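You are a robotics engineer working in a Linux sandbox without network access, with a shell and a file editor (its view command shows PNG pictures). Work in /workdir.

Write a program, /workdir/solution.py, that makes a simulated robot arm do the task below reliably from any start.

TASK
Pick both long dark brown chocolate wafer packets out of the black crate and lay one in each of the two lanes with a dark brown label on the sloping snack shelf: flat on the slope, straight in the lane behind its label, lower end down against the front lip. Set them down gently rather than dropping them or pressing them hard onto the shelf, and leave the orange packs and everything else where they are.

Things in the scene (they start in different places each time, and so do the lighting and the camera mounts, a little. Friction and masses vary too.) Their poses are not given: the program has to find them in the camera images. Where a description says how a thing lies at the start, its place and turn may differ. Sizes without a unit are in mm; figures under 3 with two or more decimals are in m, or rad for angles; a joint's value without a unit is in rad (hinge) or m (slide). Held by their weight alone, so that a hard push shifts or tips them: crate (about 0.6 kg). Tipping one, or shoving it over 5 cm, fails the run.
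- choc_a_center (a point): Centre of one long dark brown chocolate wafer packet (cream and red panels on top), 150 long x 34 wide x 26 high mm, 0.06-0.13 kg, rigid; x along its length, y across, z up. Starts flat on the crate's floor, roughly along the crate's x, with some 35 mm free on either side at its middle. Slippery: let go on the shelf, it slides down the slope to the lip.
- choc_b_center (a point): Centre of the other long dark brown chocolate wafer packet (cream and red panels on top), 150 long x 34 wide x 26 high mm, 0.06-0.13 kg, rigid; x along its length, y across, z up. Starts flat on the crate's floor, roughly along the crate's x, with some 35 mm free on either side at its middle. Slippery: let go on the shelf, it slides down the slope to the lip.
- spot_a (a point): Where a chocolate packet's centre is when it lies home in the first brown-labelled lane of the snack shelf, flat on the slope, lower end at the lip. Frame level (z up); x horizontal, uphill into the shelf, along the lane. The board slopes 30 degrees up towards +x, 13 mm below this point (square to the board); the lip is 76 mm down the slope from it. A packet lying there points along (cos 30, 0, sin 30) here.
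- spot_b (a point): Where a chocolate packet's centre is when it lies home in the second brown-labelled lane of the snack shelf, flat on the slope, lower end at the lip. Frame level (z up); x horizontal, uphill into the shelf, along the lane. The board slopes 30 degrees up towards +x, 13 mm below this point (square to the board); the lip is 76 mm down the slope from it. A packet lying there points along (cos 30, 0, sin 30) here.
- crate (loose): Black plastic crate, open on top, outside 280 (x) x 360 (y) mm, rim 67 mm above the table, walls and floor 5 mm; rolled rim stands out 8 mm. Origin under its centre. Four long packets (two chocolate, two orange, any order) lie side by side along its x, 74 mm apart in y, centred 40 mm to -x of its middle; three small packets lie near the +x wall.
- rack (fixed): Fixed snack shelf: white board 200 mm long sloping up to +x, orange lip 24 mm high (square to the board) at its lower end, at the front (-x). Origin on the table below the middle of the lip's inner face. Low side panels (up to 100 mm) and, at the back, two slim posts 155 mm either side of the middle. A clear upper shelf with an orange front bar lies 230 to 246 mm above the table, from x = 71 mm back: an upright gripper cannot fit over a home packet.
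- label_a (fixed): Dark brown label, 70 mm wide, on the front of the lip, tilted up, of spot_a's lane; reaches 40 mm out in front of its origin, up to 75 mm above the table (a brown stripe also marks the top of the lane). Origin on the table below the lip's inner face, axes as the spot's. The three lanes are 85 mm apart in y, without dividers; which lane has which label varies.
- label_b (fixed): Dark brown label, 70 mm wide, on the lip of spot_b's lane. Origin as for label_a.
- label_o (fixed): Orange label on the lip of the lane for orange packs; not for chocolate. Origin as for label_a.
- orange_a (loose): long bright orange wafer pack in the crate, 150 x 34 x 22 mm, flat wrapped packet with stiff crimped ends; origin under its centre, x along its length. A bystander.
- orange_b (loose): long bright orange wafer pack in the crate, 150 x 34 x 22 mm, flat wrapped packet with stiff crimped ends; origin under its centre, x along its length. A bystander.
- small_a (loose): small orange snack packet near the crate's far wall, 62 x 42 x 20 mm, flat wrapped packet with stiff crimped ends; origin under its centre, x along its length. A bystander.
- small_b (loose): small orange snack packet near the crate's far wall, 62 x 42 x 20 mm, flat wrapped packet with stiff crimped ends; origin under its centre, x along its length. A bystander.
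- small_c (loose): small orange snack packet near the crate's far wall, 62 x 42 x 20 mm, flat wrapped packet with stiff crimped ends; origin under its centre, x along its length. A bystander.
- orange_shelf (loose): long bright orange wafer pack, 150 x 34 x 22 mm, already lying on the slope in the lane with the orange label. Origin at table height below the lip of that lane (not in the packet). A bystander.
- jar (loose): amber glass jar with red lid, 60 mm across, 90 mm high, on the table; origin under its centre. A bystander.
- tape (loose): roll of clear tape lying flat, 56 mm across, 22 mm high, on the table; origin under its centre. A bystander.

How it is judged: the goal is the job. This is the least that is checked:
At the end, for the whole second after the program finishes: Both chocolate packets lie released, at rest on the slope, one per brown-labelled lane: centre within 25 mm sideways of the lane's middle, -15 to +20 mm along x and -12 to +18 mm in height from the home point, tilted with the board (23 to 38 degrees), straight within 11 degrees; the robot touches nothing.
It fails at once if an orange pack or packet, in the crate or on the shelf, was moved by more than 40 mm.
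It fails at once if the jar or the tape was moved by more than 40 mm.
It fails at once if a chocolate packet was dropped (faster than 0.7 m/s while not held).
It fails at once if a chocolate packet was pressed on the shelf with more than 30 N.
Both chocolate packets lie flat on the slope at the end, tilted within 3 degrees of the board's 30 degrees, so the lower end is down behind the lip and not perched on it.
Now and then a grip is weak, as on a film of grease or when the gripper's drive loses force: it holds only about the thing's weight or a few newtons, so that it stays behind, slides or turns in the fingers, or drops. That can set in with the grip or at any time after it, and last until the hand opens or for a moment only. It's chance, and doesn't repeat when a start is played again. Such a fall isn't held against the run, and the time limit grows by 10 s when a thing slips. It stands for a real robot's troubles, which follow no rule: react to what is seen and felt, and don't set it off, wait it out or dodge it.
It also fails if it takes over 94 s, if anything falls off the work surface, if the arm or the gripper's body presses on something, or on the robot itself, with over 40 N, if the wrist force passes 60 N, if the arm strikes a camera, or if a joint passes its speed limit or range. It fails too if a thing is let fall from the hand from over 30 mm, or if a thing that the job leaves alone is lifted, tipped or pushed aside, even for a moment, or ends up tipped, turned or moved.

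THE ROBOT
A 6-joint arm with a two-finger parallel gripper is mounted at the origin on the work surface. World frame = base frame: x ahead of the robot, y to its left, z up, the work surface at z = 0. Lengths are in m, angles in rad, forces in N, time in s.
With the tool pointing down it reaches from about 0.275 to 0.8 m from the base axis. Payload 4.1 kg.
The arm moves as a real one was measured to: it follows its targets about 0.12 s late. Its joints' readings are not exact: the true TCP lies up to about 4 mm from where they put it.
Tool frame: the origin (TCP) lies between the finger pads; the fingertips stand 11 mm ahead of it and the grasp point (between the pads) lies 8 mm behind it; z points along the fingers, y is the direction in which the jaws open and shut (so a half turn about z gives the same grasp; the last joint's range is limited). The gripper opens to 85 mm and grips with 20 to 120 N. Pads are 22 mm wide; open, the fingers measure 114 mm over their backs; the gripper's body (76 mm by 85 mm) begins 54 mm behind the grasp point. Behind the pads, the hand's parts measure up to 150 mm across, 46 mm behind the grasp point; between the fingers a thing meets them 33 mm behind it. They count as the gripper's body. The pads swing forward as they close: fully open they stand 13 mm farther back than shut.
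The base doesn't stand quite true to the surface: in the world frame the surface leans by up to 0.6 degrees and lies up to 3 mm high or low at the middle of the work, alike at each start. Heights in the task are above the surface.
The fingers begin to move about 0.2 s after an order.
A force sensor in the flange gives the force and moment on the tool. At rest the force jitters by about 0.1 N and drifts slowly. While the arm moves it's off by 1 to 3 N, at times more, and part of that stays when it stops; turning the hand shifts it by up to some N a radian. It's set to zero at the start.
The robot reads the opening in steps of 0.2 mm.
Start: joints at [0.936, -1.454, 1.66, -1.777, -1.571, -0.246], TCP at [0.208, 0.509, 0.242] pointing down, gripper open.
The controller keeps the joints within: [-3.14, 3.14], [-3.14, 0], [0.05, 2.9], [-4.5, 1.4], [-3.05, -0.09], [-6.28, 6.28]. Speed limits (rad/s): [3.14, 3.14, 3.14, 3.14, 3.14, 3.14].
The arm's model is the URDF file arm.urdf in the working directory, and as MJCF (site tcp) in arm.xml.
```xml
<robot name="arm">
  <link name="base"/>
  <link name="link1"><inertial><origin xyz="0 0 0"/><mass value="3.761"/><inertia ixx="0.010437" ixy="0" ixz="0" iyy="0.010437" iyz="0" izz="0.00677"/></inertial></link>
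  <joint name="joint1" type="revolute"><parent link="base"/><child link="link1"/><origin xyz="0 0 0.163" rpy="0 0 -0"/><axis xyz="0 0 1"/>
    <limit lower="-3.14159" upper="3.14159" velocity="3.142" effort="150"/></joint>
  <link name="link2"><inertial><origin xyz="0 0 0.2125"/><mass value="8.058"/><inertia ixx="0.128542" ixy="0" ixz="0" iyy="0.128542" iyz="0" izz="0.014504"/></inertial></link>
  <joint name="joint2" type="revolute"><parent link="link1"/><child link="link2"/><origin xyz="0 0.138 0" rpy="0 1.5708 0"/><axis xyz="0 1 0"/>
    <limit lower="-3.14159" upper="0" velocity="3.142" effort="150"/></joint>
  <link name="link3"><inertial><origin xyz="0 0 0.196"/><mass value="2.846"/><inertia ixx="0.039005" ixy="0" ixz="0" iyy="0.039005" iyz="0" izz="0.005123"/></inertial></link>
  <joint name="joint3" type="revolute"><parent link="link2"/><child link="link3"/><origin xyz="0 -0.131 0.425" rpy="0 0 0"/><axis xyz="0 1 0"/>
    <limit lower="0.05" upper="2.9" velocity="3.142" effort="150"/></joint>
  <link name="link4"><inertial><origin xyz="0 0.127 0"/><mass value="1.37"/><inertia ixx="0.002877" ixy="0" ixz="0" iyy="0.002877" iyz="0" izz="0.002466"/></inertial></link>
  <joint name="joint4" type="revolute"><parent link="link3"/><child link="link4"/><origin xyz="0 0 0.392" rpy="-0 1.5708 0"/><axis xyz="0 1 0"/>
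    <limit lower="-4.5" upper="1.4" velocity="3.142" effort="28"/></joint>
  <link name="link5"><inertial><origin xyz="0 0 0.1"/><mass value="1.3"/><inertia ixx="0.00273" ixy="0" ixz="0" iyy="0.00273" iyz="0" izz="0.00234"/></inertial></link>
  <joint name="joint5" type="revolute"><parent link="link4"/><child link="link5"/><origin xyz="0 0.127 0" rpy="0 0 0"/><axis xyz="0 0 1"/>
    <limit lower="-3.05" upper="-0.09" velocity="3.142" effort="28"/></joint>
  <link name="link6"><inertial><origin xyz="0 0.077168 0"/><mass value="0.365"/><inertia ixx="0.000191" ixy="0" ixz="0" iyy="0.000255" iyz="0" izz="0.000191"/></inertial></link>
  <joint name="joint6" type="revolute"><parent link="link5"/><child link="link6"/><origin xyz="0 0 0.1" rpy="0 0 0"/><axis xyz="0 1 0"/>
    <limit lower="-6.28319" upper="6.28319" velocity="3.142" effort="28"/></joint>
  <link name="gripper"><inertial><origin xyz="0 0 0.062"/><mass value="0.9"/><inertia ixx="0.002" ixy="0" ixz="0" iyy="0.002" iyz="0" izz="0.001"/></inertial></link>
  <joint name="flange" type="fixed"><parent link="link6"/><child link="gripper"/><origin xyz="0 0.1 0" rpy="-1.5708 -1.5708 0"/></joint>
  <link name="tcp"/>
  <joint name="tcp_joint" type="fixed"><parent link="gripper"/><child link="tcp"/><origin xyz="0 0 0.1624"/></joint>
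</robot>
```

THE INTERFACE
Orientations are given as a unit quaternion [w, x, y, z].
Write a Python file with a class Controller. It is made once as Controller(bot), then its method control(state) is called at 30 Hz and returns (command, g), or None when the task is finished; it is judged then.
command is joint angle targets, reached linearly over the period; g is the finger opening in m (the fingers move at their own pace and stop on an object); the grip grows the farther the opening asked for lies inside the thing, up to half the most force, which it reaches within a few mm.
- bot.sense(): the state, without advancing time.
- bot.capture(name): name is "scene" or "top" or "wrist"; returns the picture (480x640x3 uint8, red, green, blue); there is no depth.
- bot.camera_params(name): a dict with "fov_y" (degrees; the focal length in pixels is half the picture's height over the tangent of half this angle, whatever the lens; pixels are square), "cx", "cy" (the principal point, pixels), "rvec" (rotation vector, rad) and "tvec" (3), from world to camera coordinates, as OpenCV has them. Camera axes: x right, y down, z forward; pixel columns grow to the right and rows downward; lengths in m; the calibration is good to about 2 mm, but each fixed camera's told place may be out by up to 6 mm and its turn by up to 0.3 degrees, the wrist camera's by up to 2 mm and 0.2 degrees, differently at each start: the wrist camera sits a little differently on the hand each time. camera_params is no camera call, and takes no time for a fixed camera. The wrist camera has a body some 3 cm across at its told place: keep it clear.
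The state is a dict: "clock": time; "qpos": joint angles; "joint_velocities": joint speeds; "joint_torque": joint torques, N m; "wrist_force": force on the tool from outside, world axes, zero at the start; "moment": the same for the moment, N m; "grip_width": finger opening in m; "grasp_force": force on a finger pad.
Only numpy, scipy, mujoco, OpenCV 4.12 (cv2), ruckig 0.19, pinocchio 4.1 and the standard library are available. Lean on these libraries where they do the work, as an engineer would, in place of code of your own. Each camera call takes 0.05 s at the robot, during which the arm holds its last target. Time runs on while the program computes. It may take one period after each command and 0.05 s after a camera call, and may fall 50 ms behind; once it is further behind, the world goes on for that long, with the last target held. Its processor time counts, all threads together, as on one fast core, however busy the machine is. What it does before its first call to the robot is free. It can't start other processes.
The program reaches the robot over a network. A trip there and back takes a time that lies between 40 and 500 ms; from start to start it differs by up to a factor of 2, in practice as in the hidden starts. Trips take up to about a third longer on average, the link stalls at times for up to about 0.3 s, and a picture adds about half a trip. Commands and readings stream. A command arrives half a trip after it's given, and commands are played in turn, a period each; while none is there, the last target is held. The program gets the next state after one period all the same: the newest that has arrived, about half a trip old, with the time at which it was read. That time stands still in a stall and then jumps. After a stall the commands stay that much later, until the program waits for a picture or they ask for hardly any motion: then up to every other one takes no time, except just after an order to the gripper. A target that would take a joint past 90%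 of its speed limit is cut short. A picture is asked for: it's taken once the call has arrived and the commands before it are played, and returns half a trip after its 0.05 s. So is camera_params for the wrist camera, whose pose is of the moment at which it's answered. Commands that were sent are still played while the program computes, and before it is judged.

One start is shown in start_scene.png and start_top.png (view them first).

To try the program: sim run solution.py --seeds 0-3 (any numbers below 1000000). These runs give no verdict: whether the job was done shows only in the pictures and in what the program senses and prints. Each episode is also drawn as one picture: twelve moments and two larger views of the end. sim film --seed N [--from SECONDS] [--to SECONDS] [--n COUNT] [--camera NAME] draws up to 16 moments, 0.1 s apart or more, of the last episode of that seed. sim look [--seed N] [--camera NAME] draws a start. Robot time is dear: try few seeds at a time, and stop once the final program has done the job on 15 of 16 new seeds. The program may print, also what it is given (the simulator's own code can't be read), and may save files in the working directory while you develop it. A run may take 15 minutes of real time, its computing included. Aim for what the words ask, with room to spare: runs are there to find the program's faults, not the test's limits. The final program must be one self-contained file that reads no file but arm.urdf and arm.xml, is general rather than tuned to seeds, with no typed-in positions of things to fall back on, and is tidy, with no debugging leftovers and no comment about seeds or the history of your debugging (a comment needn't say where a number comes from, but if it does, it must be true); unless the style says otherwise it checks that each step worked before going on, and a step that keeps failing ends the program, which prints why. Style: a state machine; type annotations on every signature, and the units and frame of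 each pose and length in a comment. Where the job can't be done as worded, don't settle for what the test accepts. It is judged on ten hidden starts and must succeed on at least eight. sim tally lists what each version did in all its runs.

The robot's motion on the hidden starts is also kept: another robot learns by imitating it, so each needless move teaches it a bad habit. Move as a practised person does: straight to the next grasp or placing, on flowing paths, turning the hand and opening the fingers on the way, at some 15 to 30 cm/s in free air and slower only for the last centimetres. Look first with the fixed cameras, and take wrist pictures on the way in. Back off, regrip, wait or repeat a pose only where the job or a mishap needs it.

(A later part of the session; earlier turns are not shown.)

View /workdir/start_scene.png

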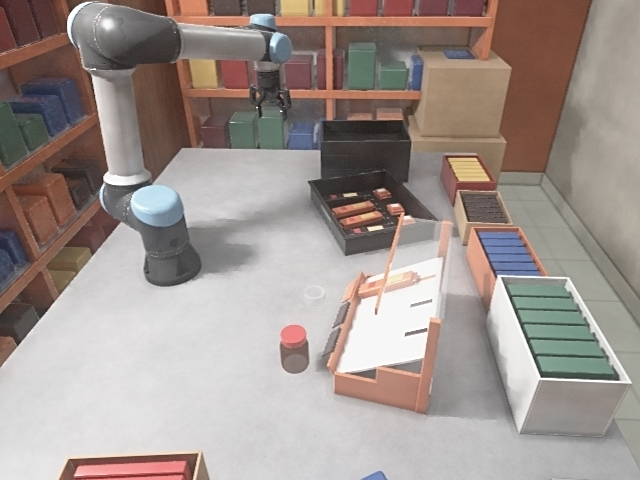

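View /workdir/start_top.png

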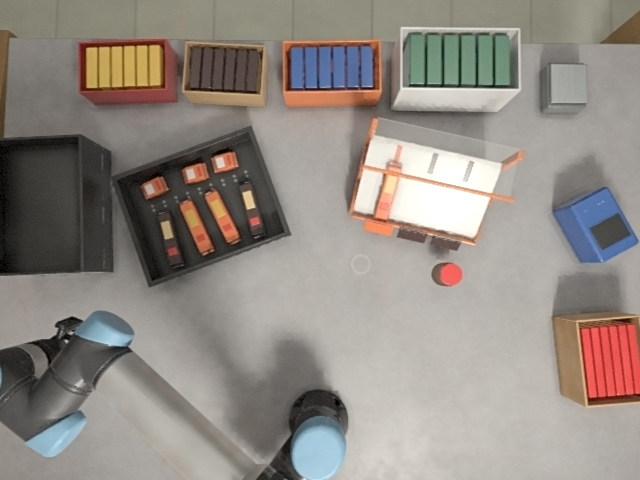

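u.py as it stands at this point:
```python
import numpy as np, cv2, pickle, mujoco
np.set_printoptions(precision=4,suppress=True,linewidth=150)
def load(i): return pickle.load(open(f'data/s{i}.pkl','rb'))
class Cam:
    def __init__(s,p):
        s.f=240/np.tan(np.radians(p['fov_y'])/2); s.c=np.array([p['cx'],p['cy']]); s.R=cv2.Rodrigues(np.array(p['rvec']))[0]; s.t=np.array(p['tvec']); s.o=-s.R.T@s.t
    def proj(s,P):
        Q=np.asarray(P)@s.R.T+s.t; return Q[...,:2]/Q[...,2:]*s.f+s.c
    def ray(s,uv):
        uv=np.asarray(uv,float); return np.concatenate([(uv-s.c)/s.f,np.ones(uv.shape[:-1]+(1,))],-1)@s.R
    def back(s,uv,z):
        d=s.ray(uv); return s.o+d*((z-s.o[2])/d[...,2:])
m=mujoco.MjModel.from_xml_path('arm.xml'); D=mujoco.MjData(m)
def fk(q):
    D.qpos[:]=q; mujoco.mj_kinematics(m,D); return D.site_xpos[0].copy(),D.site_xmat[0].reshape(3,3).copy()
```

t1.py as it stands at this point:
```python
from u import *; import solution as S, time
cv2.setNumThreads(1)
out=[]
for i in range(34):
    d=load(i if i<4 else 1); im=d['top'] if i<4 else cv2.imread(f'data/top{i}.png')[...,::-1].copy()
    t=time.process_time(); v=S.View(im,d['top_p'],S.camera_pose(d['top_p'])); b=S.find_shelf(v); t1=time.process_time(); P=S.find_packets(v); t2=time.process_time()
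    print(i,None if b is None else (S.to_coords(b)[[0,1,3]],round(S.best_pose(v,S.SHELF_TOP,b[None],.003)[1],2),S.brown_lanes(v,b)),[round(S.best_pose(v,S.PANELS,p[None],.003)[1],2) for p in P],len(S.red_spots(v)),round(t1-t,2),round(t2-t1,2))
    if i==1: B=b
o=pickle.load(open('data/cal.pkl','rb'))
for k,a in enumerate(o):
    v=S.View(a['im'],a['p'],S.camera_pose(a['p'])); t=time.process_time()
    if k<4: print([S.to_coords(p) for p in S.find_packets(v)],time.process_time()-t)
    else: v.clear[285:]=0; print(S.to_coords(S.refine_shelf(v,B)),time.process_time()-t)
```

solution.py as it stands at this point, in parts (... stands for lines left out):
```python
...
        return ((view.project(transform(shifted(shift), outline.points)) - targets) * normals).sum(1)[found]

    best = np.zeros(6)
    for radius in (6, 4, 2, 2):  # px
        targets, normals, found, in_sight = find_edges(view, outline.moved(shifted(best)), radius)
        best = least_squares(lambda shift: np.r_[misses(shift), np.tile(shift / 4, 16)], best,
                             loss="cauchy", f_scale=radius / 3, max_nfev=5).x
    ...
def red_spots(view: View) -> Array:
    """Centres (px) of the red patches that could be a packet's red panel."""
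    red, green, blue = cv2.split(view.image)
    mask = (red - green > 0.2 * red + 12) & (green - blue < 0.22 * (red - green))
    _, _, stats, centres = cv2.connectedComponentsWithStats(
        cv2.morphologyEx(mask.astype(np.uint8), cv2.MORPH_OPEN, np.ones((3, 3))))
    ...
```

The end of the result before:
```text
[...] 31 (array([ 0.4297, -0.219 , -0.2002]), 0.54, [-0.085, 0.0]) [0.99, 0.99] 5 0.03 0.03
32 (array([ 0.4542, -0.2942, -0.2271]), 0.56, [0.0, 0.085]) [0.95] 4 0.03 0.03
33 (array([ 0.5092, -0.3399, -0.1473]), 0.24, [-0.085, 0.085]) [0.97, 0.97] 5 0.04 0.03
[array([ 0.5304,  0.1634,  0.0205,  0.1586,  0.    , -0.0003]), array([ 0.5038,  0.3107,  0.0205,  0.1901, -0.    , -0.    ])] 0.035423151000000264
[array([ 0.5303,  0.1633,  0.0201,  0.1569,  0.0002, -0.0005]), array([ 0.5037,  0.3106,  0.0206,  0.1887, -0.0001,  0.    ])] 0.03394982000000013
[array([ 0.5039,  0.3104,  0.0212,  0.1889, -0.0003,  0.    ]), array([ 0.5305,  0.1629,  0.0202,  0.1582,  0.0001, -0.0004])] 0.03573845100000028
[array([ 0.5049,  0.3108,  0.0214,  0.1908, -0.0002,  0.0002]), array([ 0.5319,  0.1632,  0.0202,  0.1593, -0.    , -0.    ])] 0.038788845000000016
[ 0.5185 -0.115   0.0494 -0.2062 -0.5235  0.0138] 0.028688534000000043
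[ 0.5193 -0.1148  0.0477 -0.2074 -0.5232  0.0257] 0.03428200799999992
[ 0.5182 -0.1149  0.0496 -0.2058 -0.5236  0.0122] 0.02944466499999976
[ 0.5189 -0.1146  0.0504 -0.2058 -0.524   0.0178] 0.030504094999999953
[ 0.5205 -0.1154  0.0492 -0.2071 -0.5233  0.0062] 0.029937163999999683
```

```bash
cd /workdir; cat > t2.py <<'E'
from u import *
out=[]
for i in (2,5,13,21,23,29,30,32):
    im=load(i)['top'] if i<4 else cv2.imread(f'data/top{i}.png')[...,::-1].copy()
    f=cv2.GaussianBlur(im.astype('f4'),(0,0),.8)[130:290,120:360]; r,g,b=cv2.split(f)
    m=(r-g>0.2*r+12)&(g-b<.22*(r-g)); red=np.clip((r-2*g+b)*2,0,255)
    out.append(cv2.resize(np.vstack([f[...,::-1],np.dstack([red,red,m*255.])]),None,fx=2,fy=2,interpolation=0))
cv2.imwrite('z.png',np.vstack([np.hstack(out[:4]),np.hstack(out[4:])]))
E
python t2.py
```

View /workdir/z.png

```text
[ WARN:0@0.296] global loadsave.cpp:1063 imwrite_ Unsupported depth image for selected encoder is fallbacked to CV_8U.
```

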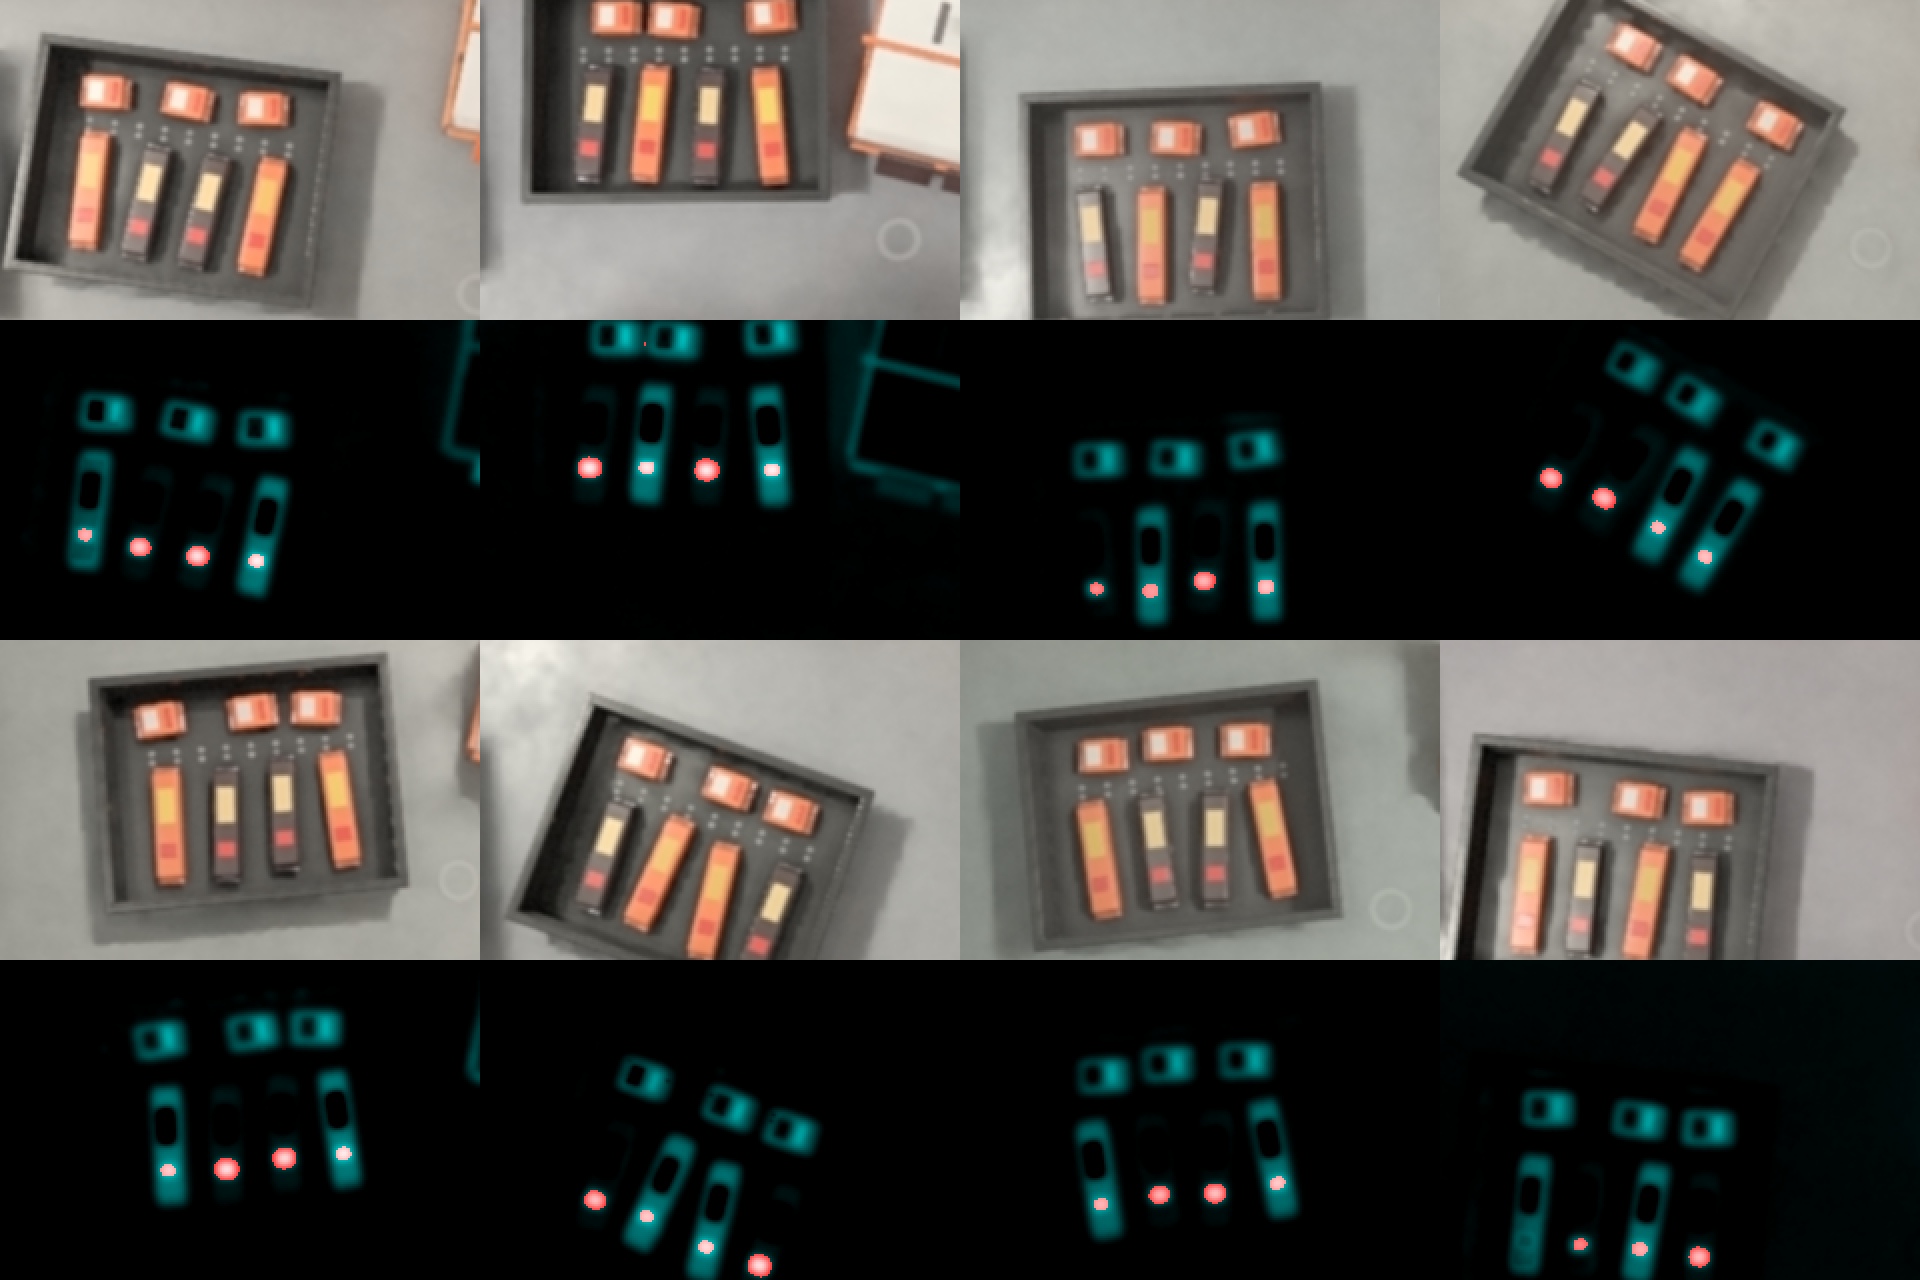

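```bash
cd /workdir; python - <<'E'
s=open('solution.py').read()
s=s.replace("""    for radius in (6, 4, 2, 2):  # px
""","""    scale = view.focal / distance(guess, view.camera)  # px/m
    for radius in np.maximum(np.array([0.003, 0.002, 0.001, 0.0005]) * scale, 1.5):  # px
""")
s=s.replace("0.2 * red + 12","0.12 * red + 15")
open('solution.py','w').write(s)
E
OMP_NUM_THREADS=1 python t1.py | cut -c1-130
cat > hook.py <<'E'

# ---- development logging
import pickle as _pk
_Base = Controller
class _Bot:
    def __init__(s,b,c): s.b=b; s.c=c; s.pics=[]
    def sense(s): return s.b.sense()
    def camera_params(s,n): return s.b.camera_params(n)
    def capture(s,n):
        im=s.b.capture(n); c=s.c
        s.pics.append(dict(n=n,im=im,st=s.b.sense(),p=c.wrist_params if n=='wrist' else s.b.camera_params(n),vars=_pk.loads(_pk.dumps({k:v for k,v in vars(c).items() if isinstance(v,(np.ndarray,float)) or k in('lanes','waiting')}))))
        return im
class Controller(_Base):
    def __init__(s,bot):
        s.log=[]; s.key=int(abs(bot.camera_params('top')['tvec'][0])*1e7); print('key',s.key); super().__init__(_Bot(bot,s))
    def tamper(s,st,r): return r
    def control(s,st):
        r=None
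        try:
            r=super().control(st)
            if r is not None:
                s.name=s.commands.gi_frame.f_locals['state'].name
                r=s.tamper(st,r); s.log.append((st,r,s.name))
        finally:
            if r is None: _pk.dump(dict(log=s.log,pics=s.bot.pics),open(f'/workdir/data/r_{s.key}.pkl','wb'))
        return r
E
cat > go.sh <<'E'
cat solution.py hook.py $2 > dev.py; sim run dev.py --seeds $1 | tee out.txt
awk '/^seed [0-9]+:/{s=$2; sub(":","",s)} /key [0-9]+/{system("mv data/r_"$2".pkl data/run"s".pkl")}' out.txt
E
sh go.sh 1
```

```text
0 (array([ 0.5336, -0.1762, -0.0887]), 0.73, [0.0, 0.085]) [0.98] 7 0.05 0.03
1 (array([ 0.5129, -0.1086, -0.1947]), 0.69, [-0.085, 0.085]) [0.98, 0.99] 7 0.04 0.03
2 (array([ 0.5641, -0.2375, -0.1777]), 0.61, [-0.085, 0.0]) [] 5 0.04 0.03
3 (array([ 0.3897, -0.2558, -0.128 ]), 0.62, [-0.085, 0.085]) [0.97] 6 0.03 0.03
4 (array([ 0.3792, -0.2278, -0.1822]), 0.62, [0.0, 0.085]) [0.98, 0.99] 5 0.03 0.03
5 (array([ 0.5276, -0.1298, -0.2736]), 0.71, [0.0, 0.085]) [0.98] 9 0.05 0.03
6 (array([ 0.4757, -0.2098, -0.3039]), 0.53, [-0.085, 0.0]) [0.98, 0.99] 5 0.04 0.03
7 (array([ 0.5235, -0.2658, -0.396 ]), 0.32, [-0.085, 0.085]) [0.99, 0.98] 6 0.03 0.04
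8 (array([ 0.4043, -0.306 , -0.2061]), 0.6, [-0.085, 0.0]) [0.98, 0.98] 5 0.04 0.04
9 (array([ 0.4463, -0.3246, -0.0607]), 0.73, [0.0, 0.085]) [0.98, 0.98] 8 0.04 0.04
10 (array([ 0.4668, -0.2974, -0.3391]), 0.42, [-0.085, 0.085]) [0.95, 0.97] 7 0.04 0.04
11 (array([ 0.4691, -0.3484, -0.3019]), 0.67, [0.0, 0.085]) [0.99, 0.99] 6 0.04 0.03
12 (array([ 0.526 , -0.3031, -0.1098]), 0.54, [0.0, 0.085]) [0.95] 6 0.04 0.03
13 (array([ 0.412 , -0.2971, -0.2758]), 0.55, [0.0, 0.085]) [0.93] 8 0.04 0.04
14 (array([ 0.5608, -0.2616, -0.3614]), 0.47, [-0.085, 0.085]) [] 6 0.04 0.03
15 (array([ 0.3928, -0.2261, -0.3317]), 0.46, [0.0, 0.085]) [0.96] 6 0.03 0.03
16 (array([ 0.5255, -0.1343, -0.0566]), 0.66, [-0.085, 0.0]) [0.98, 0.98] 12 0.03 0.04
17 (array([ 0.4669, -0.2452, -0.3133]), 0.57, [-0.085, 0.085]) [0.96, 0.98] 5 0.04 0.03
18 (array([ 0.5274, -0.1153, -0.3602]), 0.48, [0.0, 0.085]) [0.98, 0.99] 4 0.04 0.03
19 (array([ 0.5716, -0.1288, -0.1217]), 0.55, [-0.085, 0.085]) [0.95, 0.96] 6 0.03 0.03
20 (array([ 0.5495, -0.2239, -0.3346]), 0.58, [-0.085, 0.085]) [0.98, 0.98] 5 0.04 0.03
21 (array([ 0.4937, -0.2783, -0.3152]), 0.6, [0.0, 0.085]) [] 9 0.03 0.03
22 (array([ 0.503 , -0.1484, -0.3292]), 0.44, [0.0, 0.085]) [] 7 0.04 0.03
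23 (array([ 0.564 , -0.2561, -0.2584]), 0.45, [-0.085, 0.0]) [0.98] 6 0.03 0.03
24 (array([ 0.3744, -0.2933, -0.3382]), 0.58, [-0.085, 0.085]) [0.97, 0.95] 5 0.03 0.03
25 (array([ 0.5422, -0.1781, -0.1859]), 0.4, [-0.085, 0.0]) [0.96, 0.94] 6 0.03 0.03
26 (array([ 0.4565, -0.2798, -0.3484]), 0.53, [-0.085, 0.085]) [0.98, 0.98] 5 0.04 0.03
27 (array([ 0.5596, -0.2499, -0.2615]), 0.6, [-0.085, 0.0]) [0.99, 0.99] 5 0.03 0.03
28 (array([ 0.3584, -0.3036, -0.2307]), 0.39, [-0.085, 0.0]) [0.99, 0.97] 5 0.03 0.03
29 (array([ 0.515 , -0.3316, -0.3341]), 0.45, [0.0, 0.085]) [0.97] 8 0.04 0.03
30 (array([ 0.5281, -0.2715, -0.2982]), 0.32, [-0.085, 0.085]) [] 6 0.04 0.03
31 (array([ 0.4297, -0.2191, -0.1988]), 0.54, [-0.085, 0.0]) [0.99, 0.99] 5 0.03 0.03
32 (array([ 0.4539, -0.2957, -0.2421]), 0.6, [0.0, 0.085]) [0.95] 4 0.03 0.03
33 (array([ 0.5173, -0.3491, -0.1576]), 0.5, [-0.085, 0.085]) [0.97, 0.97] 5 0.04 0.03
[array([ 0.5038,  0.3107,  0.0206,  0.1901, -0.    , -0.    ]), array([ 0.5303,  0.1635,  0.0206,  0.1578,  0.    , -0.0003])] 0.0
[array([ 0.5037,  0.3106,  0.0207,  0.1895, -0.0002,  0.    ]), array([ 0.5303,  0.1633,  0.0202,  0.158 ,  0.0002, -0.0005])] 0.0
[array([ 0.5305,  0.1629,  0.0202,  0.1578,  0.    , -0.0003])] 0.03900498500000005
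[array([ 0.5319,  0.1633,  0.0202,  0.1589, -0.0001, -0.    ]), array([ 0.5049,  0.3108,  0.0214,  0.1905, -0.0003,  0.0002])] 0.0
[ 0.5184 -0.115   0.0495 -0.207  -0.5235  0.016 ] 0.028014661999999912
[ 0.5183 -0.1148  0.0496 -0.207  -0.5236  0.0138] 0.026644311000000087
[ 0.5182 -0.1149  0.0496 -0.2061 -0.5236  0.0127] 0.029117022999999964
[ 0.5189 -0.1146  0.0504 -0.2058 -0.524   0.0184] 0.029511803999999753
[ 0.5205 -0.1154  0.0492 -0.2063 -0.5233  0.0051] 0.029199423999999752
seed 1: ran (22.68 s, 0.08 s of it while the program computed)
  peaks (forces smoothed over 0.04 s; joint_speed as a share of its limit): {'wrist_N': 26.24, 'joint_speed': 0.53}
  printed:
    key 93825
    [-0.0012 -0.0002  0.0001  0.     -0.0133  0.0001] 1.0
    [-0.001   0.0002  0.0012  0.0002 -0.007  -0.    ] 1.0
    Both packets lie home.
seed 1 drawn, picture: /workdir/pics/film_6_1.png
1 run
```

View /workdir/pics/film_6_1.png

```bash
cd /workdir; cat > an.py <<'E'
from u import *; import solution as S, sys
r=pickle.load(open(f'data/run{sys.argv[1]}.pkl','rb')); L=r['log']; A=S.Arm()
I=[p['im'][...,::-1] for p in r['pics'][1:]]
while len(I)%3: I.append(I[0]*0)
cv2.imwrite('m.png',np.vstack([np.hstack(I[k:k+3]) for k in range(0,min(len(I),12),3)]))
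for i,(st,c,n) in enumerate(L):
    end=next((j for j in range(i,len(L)) if L[j][2]!=n),len(L))-i
    new=i==0 or L[i-1][2]!=n
    show=(float(sys.argv[2])<=st['clock']<=float(sys.argv[3])) if len(sys.argv)>2 else (n=='LAY' and end<26 or n=='RELEASE' or n=='GRASP' and end<18 and i%2 or n=='CARRY' and i%6==0)
    if new or show:
        h=A.forward(st['qpos']);hc=A.forward(c[0]);print(n,round(st['clock'],2),(h[:3,3]@h[:3,:3]*1e3).round(1),round(hc[:3,3]@h[:3,2]*1e3,1),(st['wrist_force']@h[:3,:3]).round(1),round(st['moment']@h[:3,1],2),round(st['grip_width']*1e3,1),round(st['grasp_force'],1))
E
python an.py 1; python - <<'E'
from u import *; import solution as S
d=load(2);v=S.View(d['top'],d['top_p'],S.camera_pose(d['top_p']))
ar=S.pose_grid(yaw=S.span(np.pi,121))@S.pose(.033,0,-.013)
for sp in v.locate(S.red_spots(v),.031):
    g,s=S.best_pose(v,S.PANELS,S.pose(*sp)@ar,.003); p,a=S.fit_pose(v,S.PANELS,g,(0.005, 0.005, 0.004, 0.003, 0.003, 0.05)); print(s,a)
    if s>.6:
        O=S.PANELS.moved(p);t,n,f,_=S.find_edges(v,O,2); print(((t-v.project(O.points))*n).sum(1).round(1).reshape(-1,6),f.sum(), ((v.project(O.points+.001*O.inward)-v.project(O.points))*n).sum(1)[0])
E
```

View /workdir/m.png

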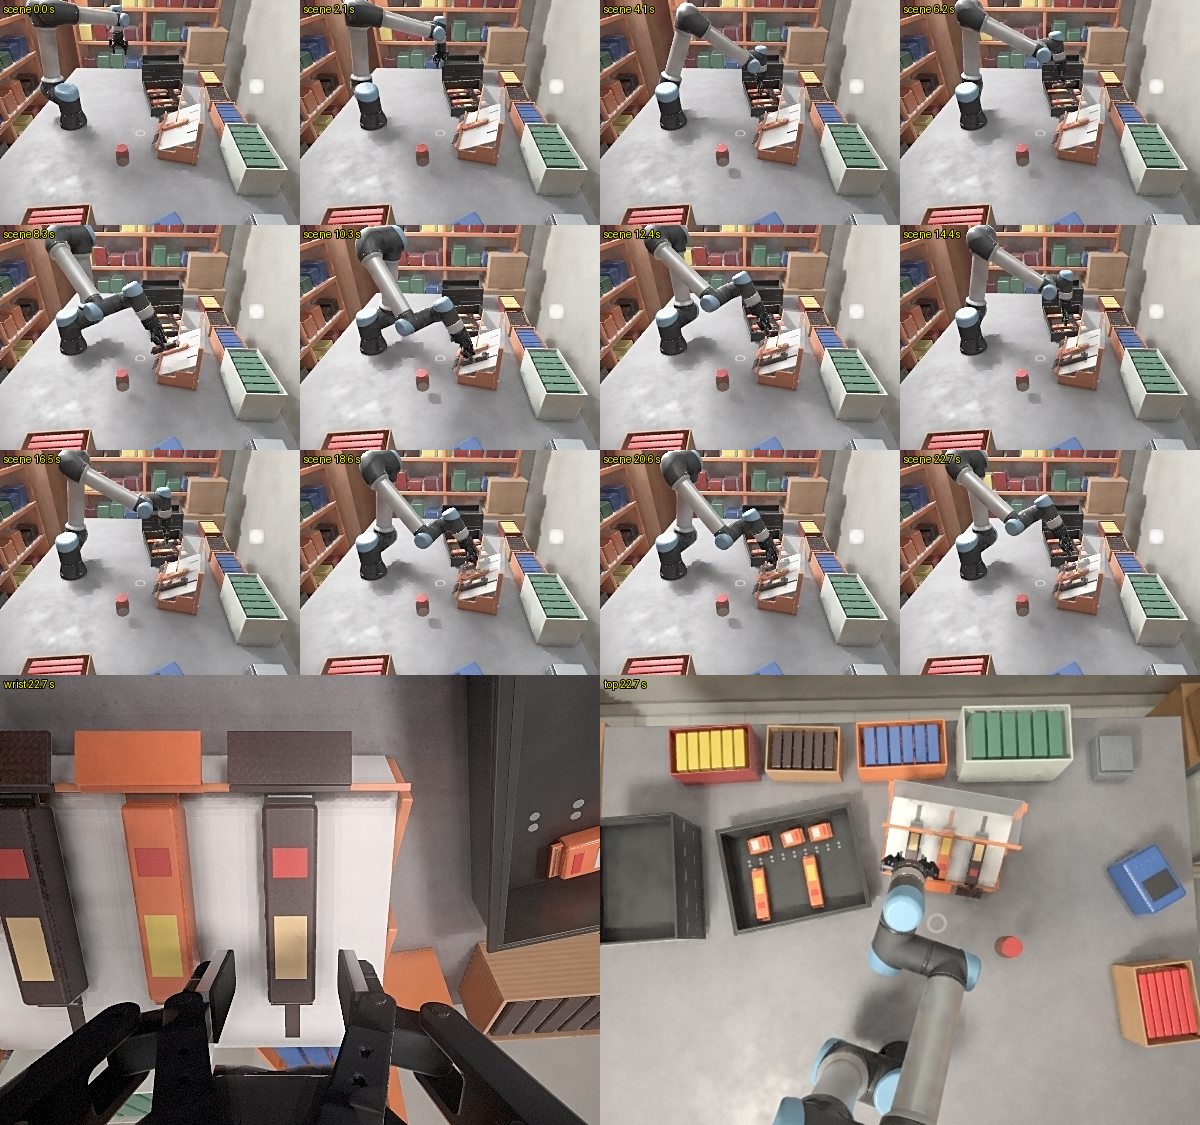

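```text
APPROACH 0.12 [-550.    -0.   242.3] 242.3 [-0.1  0.3 -0.1] 0.0 85.5 0.0
GRASP 2.85 [534.9 244.2 116.8] 98.9 [ 1.8  7.5 -0.1] -0.12 48.1 0.0
GRASP 4.27 [553.4 209.7  30.5] 25.8 [0.8 8.3 0.1] 0.01 48.1 0.0
GRASP 4.33 [553.4 209.7  28. ] 25.8 [0.2 8.6 0.2] 0.0 48.1 0.0
GRASP 4.41 [553.4 209.7  26.5] 25.7 [0.  8.7 0.6] -0.0 48.1 0.0
GRASP 4.47 [553.4 209.7  25.9] 25.6 [0.3 8.4 0.2] 0.0 48.1 0.0
GRASP 4.54 [553.5 209.7  25.7] 25.6 [ 0.1  8.5 -0. ] 0.01 48.1 0.0
GRASP 4.6 [553.5 209.7  25.6] 25.6 [ 0.6  8.4 -0.1] 0.01 48.1 0.0
GRASP 4.67 [553.5 209.7  25.5] 25.5 [0.1 8.3 0.1] -0.01 48.1 0.0
GRASP 4.73 [553.5 209.7  25.5] 25.5 [ 0.2  8.3 -0.1] -0.01 39.7 0.0
CARRY 4.81 [553.8 209.7  25.3] 25.0 [-0.3  8.4  2.2] 0.09 32.6 63.2
CARRY 4.84 [553.8 209.7  25.3] 25.1 [0.5 8.2 3.6] 0.04 32.6 63.1
CARRY 5.03 [553.8 209.7  25.3] 29.5 [0.5 8.4 3.5] 0.04 32.6 63.1
CARRY 5.23 [553.7 209.7  25.6] 48.2 [0.9 9.1 0.1] -0.03 32.6 62.7
CARRY 5.43 [553.3 209.7  30.3] 95.5 [ 0.6  8.2 -2.3] -0.0 32.6 62.5
CARRY 5.64 [553.2 209.6  49.8] 137.3 [ 1.6  8.9 -3.1] -0.02 32.6 62.5
CARRY 5.83 [553.2 209.4  84.7] 146.1 [-0.1 10.  -1.5] -0.01 32.6 62.5
CARRY 6.04 [553.9 206.4  84.9] 106.7 [-0.1  8.1  0.9] 0.17 32.6 62.6
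CARRY 6.24 [553.9 199.8  39. ] 46.7 [-1.2 10.   1. ] 0.39 32.6 62.6
CARRY 6.42 [551.9 185.6  -4.6] -1.9 [0.1 9.8 0.3] 0.58 32.6 62.6
CARRY 6.64 [549.3 157.6 -45.7] -46.1 [-2.9  7.3  0.7] 0.73 32.6 62.6
CARRY 6.84 [548.  123.3 -74.5] -76.3 [-4.   9.1 -1.4] 0.84 32.6 62.6
CARRY 7.03 [548.2  84.6 -95.4] -97.7 [-2.5  8.2  0.8] 0.91 32.6 62.6
CARRY 7.24 [ 549.8   37.5 -111.8] -114.1 [-3.8  6.8 -0.1] 0.97 32.6 62.6
CARRY 7.44 [ 552.2  -12.  -122.2] -123.7 [-2.5  8.5  2.7] 1.01 32.6 62.6
LAY 7.6 [ 554.3  -52.6 -127. ] -127.6 [-3.4  7.2  1. ] 1.0 32.6 62.6
LAY 9.07 [ 568.1  -93.6 -185.6] -195.0 [-3.1  7.5  0.7] 1.0 32.6 62.6
LAY 9.11 [ 567.9  -93.6 -188.4] -195.0 [-3.   6.8  1. ] 1.0 32.6 62.6
LAY 9.14 [ 567.8  -93.6 -190.1] -195.0 [-2.8  7.8  1.5] 1.02 32.6 62.6
LAY 9.18 [ 567.7  -93.6 -191.6] -195.0 [-2.6  7.6  0.9] 1.01 32.6 62.6
LAY 9.21 [ 567.6  -93.6 -192.7] -195.0 [-2.7  7.5  1.7] 1.0 32.6 62.6
LAY 9.24 [ 567.5  -93.6 -193.6] -195.1 [-2.9  7.9  1.3] 0.99 32.6 62.6
LAY 9.27 [ 567.5  -93.6 -194.1] -195.3 [-3.1  7.9  1. ] 1.01 32.6 62.6
LAY 9.31 [ 567.4  -93.6 -194.7] -195.5 [-3.2  7.9  1.1] 1.02 32.6 62.6
LAY 9.33 [ 567.4  -93.6 -194.9] -195.7 [-3.   7.7  1.4] 1.02 32.6 62.6
LAY 9.38 [ 567.4  -93.6 -195.1] -196.0 [-3.1  6.8  1.5] 1.01 32.6 62.6
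LAY 9.41 [ 567.4  -93.6 -195.2] -196.2 [-3.   7.8  1.7] 1.0 32.6 62.6
LAY 9.44 [ 567.4  -93.6 -195.3] -196.4 [-3.4  7.5  1.6] 1.01 32.6 62.6
LAY 9.47 [ 567.4  -93.6 -195.3] -196.7 [-2.9  7.5  1.6] 1.01 32.6 62.6
LAY 9.5 [ 567.4  -93.6 -195.3] -196.8 [-3.1  7.7  1.3] 1.01 32.6 62.6
LAY 9.54 [ 567.4  -93.6 -195.4] -196.9 [-3.1  7.7  1.2] 1.01 32.6 62.6
LAY 9.57 [ 567.4  -93.6 -195.4] -196.9 [-2.9  7.3  1.5] 1.01 32.6 62.6
LAY 9.61 [ 567.4  -93.6 -195.4] -196.9 [-3.1  7.7  1.7] 1.01 32.6 62.6
LAY 9.63 [ 567.4  -93.6 -195.5] -197.0 [-3.   7.8  1.2] 1.0 32.6 62.6
LAY 9.68 [ 567.4  -93.6 -195.7] -197.2 [-2.8  7.8  1.3] 1.02 32.6 62.6
LAY 9.71 [ 567.4  -93.6 -195.8] -197.3 [-2.9  7.8  1.6] 1.01 32.6 62.6
LAY 9.74 [ 567.4  -93.6 -196. ] -197.5 [-2.5  7.5  2.1] 1.01 32.6 62.6
LAY 9.76 [ 567.4  -93.6 -196.1] -197.6 [-3.   7.5  1.8] 1.0 32.6 62.6
LAY 9.81 [ 567.4  -93.6 -196.4] -197.8 [-2.9  7.3  1.9] 1.01 32.6 62.6
LAY 9.83 [ 567.4  -93.6 -196.5] -198.0 [-3.1  7.5  2.6] 0.99 32.6 62.6
LAY 9.88 [ 567.4  -93.6 -196.8] -196.8 [-3.5  7.7  3.8] 0.98 32.6 62.8
RELEASE 9.9 [ 567.5  -93.7 -196.9] -196.8 [-3.7  7.3  4. ] 0.97 32.6 62.9
RELEASE 9.94 [ 567.5  -93.7 -197. ] -196.9 [-4.   7.6  4.4] 0.99 32.6 62.9
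RELEASE 9.97 [ 567.5  -93.7 -197.1] -197.0 [-4.   7.7  4.6] 0.96 32.6 63.0
RELEASE 10.01 [ 567.5  -93.7 -197.2] -197.0 [-4.   7.5  5. ] 0.98 32.6 63.0
RELEASE 10.03 [ 567.5  -93.7 -197.3] -197.0 [-3.9  7.6  5.5] 0.96 32.6 63.1
RELEASE 10.07 [ 567.5  -93.7 -197.5] -197.1 [-4.   7.6  7. ] 1.0 32.6 63.3
RELEASE 10.09 [ 567.5  -93.7 -197.6] -197.2 [-4.6  8.1  9.2] 1.12 32.6 63.6
RELEASE 10.14 [ 567.6  -93.8 -197.9] -197.4 [-5.2  7.9 14.6] 1.35 32.6 64.2
RELEASE 10.18 [ 567.7  -93.9 -198.2] -197.6 [-5.6  8.5 16.5] 1.42 32.6 64.5
RELEASE 10.2 [ 567.7  -93.9 -198.1] -197.6 [-2.1  6.8  7.4] 0.58 32.6 63.3
RELEASE 10.24 [ 567.6  -93.8 -197.7] -197.4 [-2.3  7.2  4.6] 0.67 32.6 62.9
RELEASE 10.28 [ 567.6  -93.8 -197.4] -197.3 [-2.7  7.   3.4] 0.76 32.6 62.8
RELEASE 10.31 [ 567.5  -93.7 -197.2] -197.2 [-2.8  7.3  3.1] 0.81 32.6 62.8
RELEASE 10.34 [ 567.5  -93.7 -197.1] -197.1 [-2.5  7.4  2.8] 0.82 32.6 62.8
RELEASE 10.38 [ 567.5  -93.7 -197. ] -197.0 [-2.7  7.5  2.4] 0.9 33.2 40.7
RELEASE 10.41 [ 567.5  -93.7 -196.9] -196.9 [-2.4  7.6  2.6] 0.86 37.2 0.0
RELEASE 10.44 [ 567.5  -93.7 -196.9] -196.9 [-2.   7.4  2.6] 0.85 42.2 0.0
RELEASE 10.47 [ 567.5  -93.7 -196.9] -196.9 [-2.5  7.4  2.4] 0.85 46.8 0.0
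RELEASE 10.51 [ 567.5  -93.7 -196.9] -196.9 [-2.1  7.6  2.4] 0.85 47.9 0.0
APPROACH 10.54 [ 567.5  -93.7 -196.9] -196.9 [-2.4  7.3  2.4] 0.85 48.1 0.0
GRASP 13.4 [546.8  92.7 108.8] 92.5 [ 0.3  8.5 -1.1] -0.01 48.1 0.0
GRASP 14.75 [550.8  78.1  34.7] 25.7 [ 0.7  8.2 -0.8] 0.0 48.1 0.0
GRASP 14.82 [550.9  78.   30.2] 25.4 [0.5 8.  0.3] -0.01 48.1 0.0
GRASP 14.89 [550.9  78.   27.7] 25.5 [ 0.5  8.3 -0.1] 0.0 48.1 0.0
GRASP 14.96 [550.9  78.   26.3] 25.5 [ 0.1  8.3 -0.2] -0.01 48.1 0.0
GRASP 15.03 [550.9  78.   25.6] 25.4 [0.3 7.8 0.1] 0.0 48.1 0.0
GRASP 15.09 [551.   78.   25.4] 25.3 [0.2 8.1 0.5] 0.0 48.1 0.0
GRASP 15.16 [551.   78.   25.3] 25.3 [0.3 8.4 0.4] -0.01 48.1 0.0
GRASP 15.22 [551.   78.   25.3] 25.2 [0.2 8.3 0.3] 0.0 46.6 0.0
GRASP 15.28 [551.   78.   25.2] 25.2 [ 0.1  8.  -0. ] -0.01 38.5 0.0
CARRY 15.32 [551.1  78.   25.2] 25.2 [-6.   7.9 19.1] 1.51 32.8 53.6
CARRY 15.53 [551.3  78.   25.1] 27.8 [0.2 8.1 4. ] 0.03 32.6 63.1
CARRY 15.72 [551.2  78.   25.2] 43.2 [0.8 8.  1.2] -0.1 32.6 62.8
CARRY 15.92 [550.8  78.   28.9] 86.2 [ 0.7  8.8 -1.7] -0.01 32.6 62.5
CARRY 16.12 [550.7  78.1  44.8] 139.4 [-0.5  7.9 -3.3] -0.01 32.6 62.5
CARRY 16.32 [551.6  79.9  81.7] 158.4 [ 1.6  9.8 -1.1] -0.02 32.6 62.5
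CARRY 16.52 [562.1 101.4  77.2] 107.2 [-1.4  8.6 -1. ] 0.14 32.6 62.5
CARRY 16.73 [569.2 136.5 -13. ] -6.3 [-2.  10.3  0. ] 0.58 32.6 62.5
CARRY 16.93 [564.  137.1 -87.1] -88.3 [-0.9  8.2  1.2] 0.88 32.6 62.5
LAY 17.09 [ 562.9  112.2 -117.2] -118.6 [-3.3  7.4  0.8] 0.98 32.6 62.5
LAY 18.34 [ 566.6   73.5 -167.3] -199.9 [-1.9  8.3  0.7] 1.0 32.6 62.5
LAY 18.37 [ 566.4   73.4 -171.3] -200.0 [-2.3  7.1 -0. ] 1.0 32.6 62.5
LAY 18.39 [ 566.2   73.3 -175.1] -200.0 [-1.8  7.5 -0.4] 1.0 32.6 62.5
LAY 18.43 [ 565.9   73.3 -180.6] -199.8 [-2.6  7.2  0.9] 1.0 32.6 62.5
LAY 18.48 [ 565.5   73.2 -185.2] -199.7 [-2.7  7.4  1.6] 1.01 32.6 62.5
LAY 18.51 [ 565.3   73.2 -188.4] -199.6 [-3.3  7.5  1.3] 1.0 32.6 62.5
LAY 18.54 [ 565.1   73.2 -191. ] -199.6 [-3.1  7.1  1.9] 1.0 32.6 62.5
LAY 18.56 [ 565.    73.2 -192.1] -199.6 [-3.3  6.8  1.1] 1.02 32.6 62.5
LAY 18.6 [ 564.8   73.2 -194.5] -199.7 [-3.4  7.5  1.4] 0.99 32.6 62.5
LAY 18.64 [ 564.6   73.1 -196.3] -199.7 [-2.4  7.2  1.4] 1.02 32.6 62.5
LAY 18.67 [ 564.5   73.1 -197.2] -199.7 [-2.6  7.1  0.9] 0.99 32.6 62.5
LAY 18.71 [ 564.5   73.1 -198.4] -199.9 [-2.8  6.7  1.2] 1.0 32.6 62.5
LAY 18.73 [ 564.4   73.1 -198.8] -200.1 [-2.8  6.6  1.2] 0.99 32.6 62.5
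LAY 18.77 [ 564.4   73.1 -199.4] -200.3 [-3.2  7.4  1.3] 1.0 32.6 62.5
LAY 18.81 [ 564.3   73.1 -199.7] -200.5 [-2.9  7.4  1. ] 1.0 32.6 62.5
LAY 18.84 [ 564.3   73.1 -199.8] -200.7 [-3.1  7.6  1.3] 1.0 32.6 62.5
LAY 18.88 [ 564.3   73.1 -200. ] -200.9 [-3.1  7.2  1.4] 1.01 32.6 62.5
LAY 18.91 [ 564.3   73.1 -200. ] -201.2 [-2.8  7.1  1.1] 1.01 32.6 62.5
LAY 18.94 [ 564.3   73.1 -200.1] -201.4 [-2.8  7.1  1.5] 0.99 32.6 62.5
LAY 18.97 [ 564.3   73.1 -200.1] -201.6 [-2.8  7.2  1.5] 0.99 32.6 62.5
LAY 19.01 [ 564.3   73.1 -200.1] -201.6 [-2.8  7.1  1.7] 1.0 32.6 62.5
LAY 19.04 [ 564.3   73.1 -200.1] -201.6 [-2.9  7.   1.4] 0.99 32.6 62.5
LAY 19.07 [ 564.3   73.1 -200.2] -201.7 [-2.8  7.2  1.8] 1.0 32.6 62.5
LAY 19.1 [ 564.3   73.1 -200.3] -201.8 [-3.1  7.6  2.1] 0.99 32.6 62.6
LAY 19.14 [ 564.4   73.1 -200.5] -200.5 [-3.1  7.1  3.4] 1.0 32.6 62.8
RELEASE 19.18 [ 564.4   73.1 -200.7] -200.6 [-4.5  7.3  9.8] 1.27 32.6 63.5
RELEASE 19.21 [ 564.5   73.1 -201. ] -200.8 [-5.4  7.5 13.5] 1.51 32.6 64.0
RELEASE 19.24 [ 564.5   73.1 -201.3] -201.1 [-5.8  8.1 17.6] 1.72 32.6 64.6
RELEASE 19.27 [ 564.6   73.  -201.6] -201.3 [-6.6  7.7 21.4] 1.93 32.6 65.1
RELEASE 19.31 [ 564.7   73.  -201.9] -201.6 [-6.9  7.6 24.9] 2.12 32.6 65.5
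RELEASE 19.34 [ 564.7   73.  -202.1] -201.8 [-7.9  8.  26.7] 2.2 32.6 65.7
RELEASE 19.37 [ 564.8   73.  -202.2] -201.9 [-7.8  7.5 27.4] 2.24 32.6 65.8
RELEASE 19.4 [ 564.8   73.  -202.3] -202.0 [-7.7  7.9 27.8] 2.27 32.6 65.9
RELEASE 19.44 [ 564.8   73.  -202.4] -202.1 [-7.6  8.1 26.8] 2.19 32.6 65.9
RELEASE 19.46 [ 564.8   73.  -202.3] -202.0 [-4.3  7.5 19.8] 1.42 32.6 64.9
RELEASE 19.51 [ 564.7   73.  -201.7] -201.6 [-2.1  7.5  4.9] 0.8 32.6 63.0
RELEASE 19.53 [ 564.6   73.  -201.3] -201.2 [-2.4  7.   3.3] 0.84 32.6 62.8
RELEASE 19.57 [ 564.5   73.1 -200.9] -200.9 [-2.6  7.5  2.6] 0.87 32.6 62.7
RELEASE 19.6 [ 564.5   73.1 -200.8] -200.8 [-2.6  7.3  2.8] 0.87 32.6 62.7
RELEASE 19.64 [ 564.4   73.1 -200.7] -200.7 [-2.7  6.8  2.3] 0.96 33.2 40.7
RELEASE 19.68 [ 564.4   73.1 -200.6] -200.6 [-2.7  7.4  2.7] 0.88 37.2 0.0
RELEASE 19.7 [ 564.4   73.1 -200.6] -200.6 [-2.3  7.2  2.4] 0.86 41.0 0.0
RELEASE 19.74 [ 564.4   73.1 -200.6] -200.6 [-2.5  7.1  2.7] 0.86 46.8 0.0
RELEASE 19.77 [ 564.4   73.1 -200.6] -200.6 [-2.6  7.3  2. ] 0.86 47.9 0.0
WITHDRAW 19.81 [ 564.4   73.1 -200.6] -200.6 [-2.4  7.   2.4] 0.85 48.1 0.0
0.0125920914541278 0.4791666666666667
0.28905020035378454 0.5833333333333334
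0.9539250877020485 0.75
[[ 0.   0.   0.   0.   0.  -0.2]
 [ 0.2  0.4  0.4  0.4  0.4  0.4]
 [-2.2 -2.2 -2.2 -2.2 -2.2 -2.2]
 [ 0.2  0.   0.   0.   0.4  0.2]
 [-0.2 -0.2 -0.4 -0.6 -0.6 -0.8]
 [ 0.   0.  -0.2 -0.2 -0.2 -0.2]
 [-0.8 -1.  -1.4 -1.2 -1.6 -1.4]
 [ 0.   0.   0.  -0.2 -0.2 -0.2]] 42 0.3953529780431786
0.967231803967687 0.75
[[ 0.   0.   0.   0.2  0.  -0.2]
 [ 0.   0.2  0.2  0.2  0.2  0.2]
 [-2.2 -2.2 -2.2 -2.2 -2.2 -2.2]
 [ 0.2  0.   0.   0.  -0.2  0.2]
 [ 0.2  0.2  0.   0.   0.   0. ]
 [-0.4 -0.4 -0.2 -0.2 -0.4 -0.2]
 [-1.4 -1.4 -1.6 -1.8 -2.2 -1.8]
 [ 0.   0.   0.   0.  -0.2 -0.2]] 41 0.3948552322462676
0.1979718695922806 0.5
```

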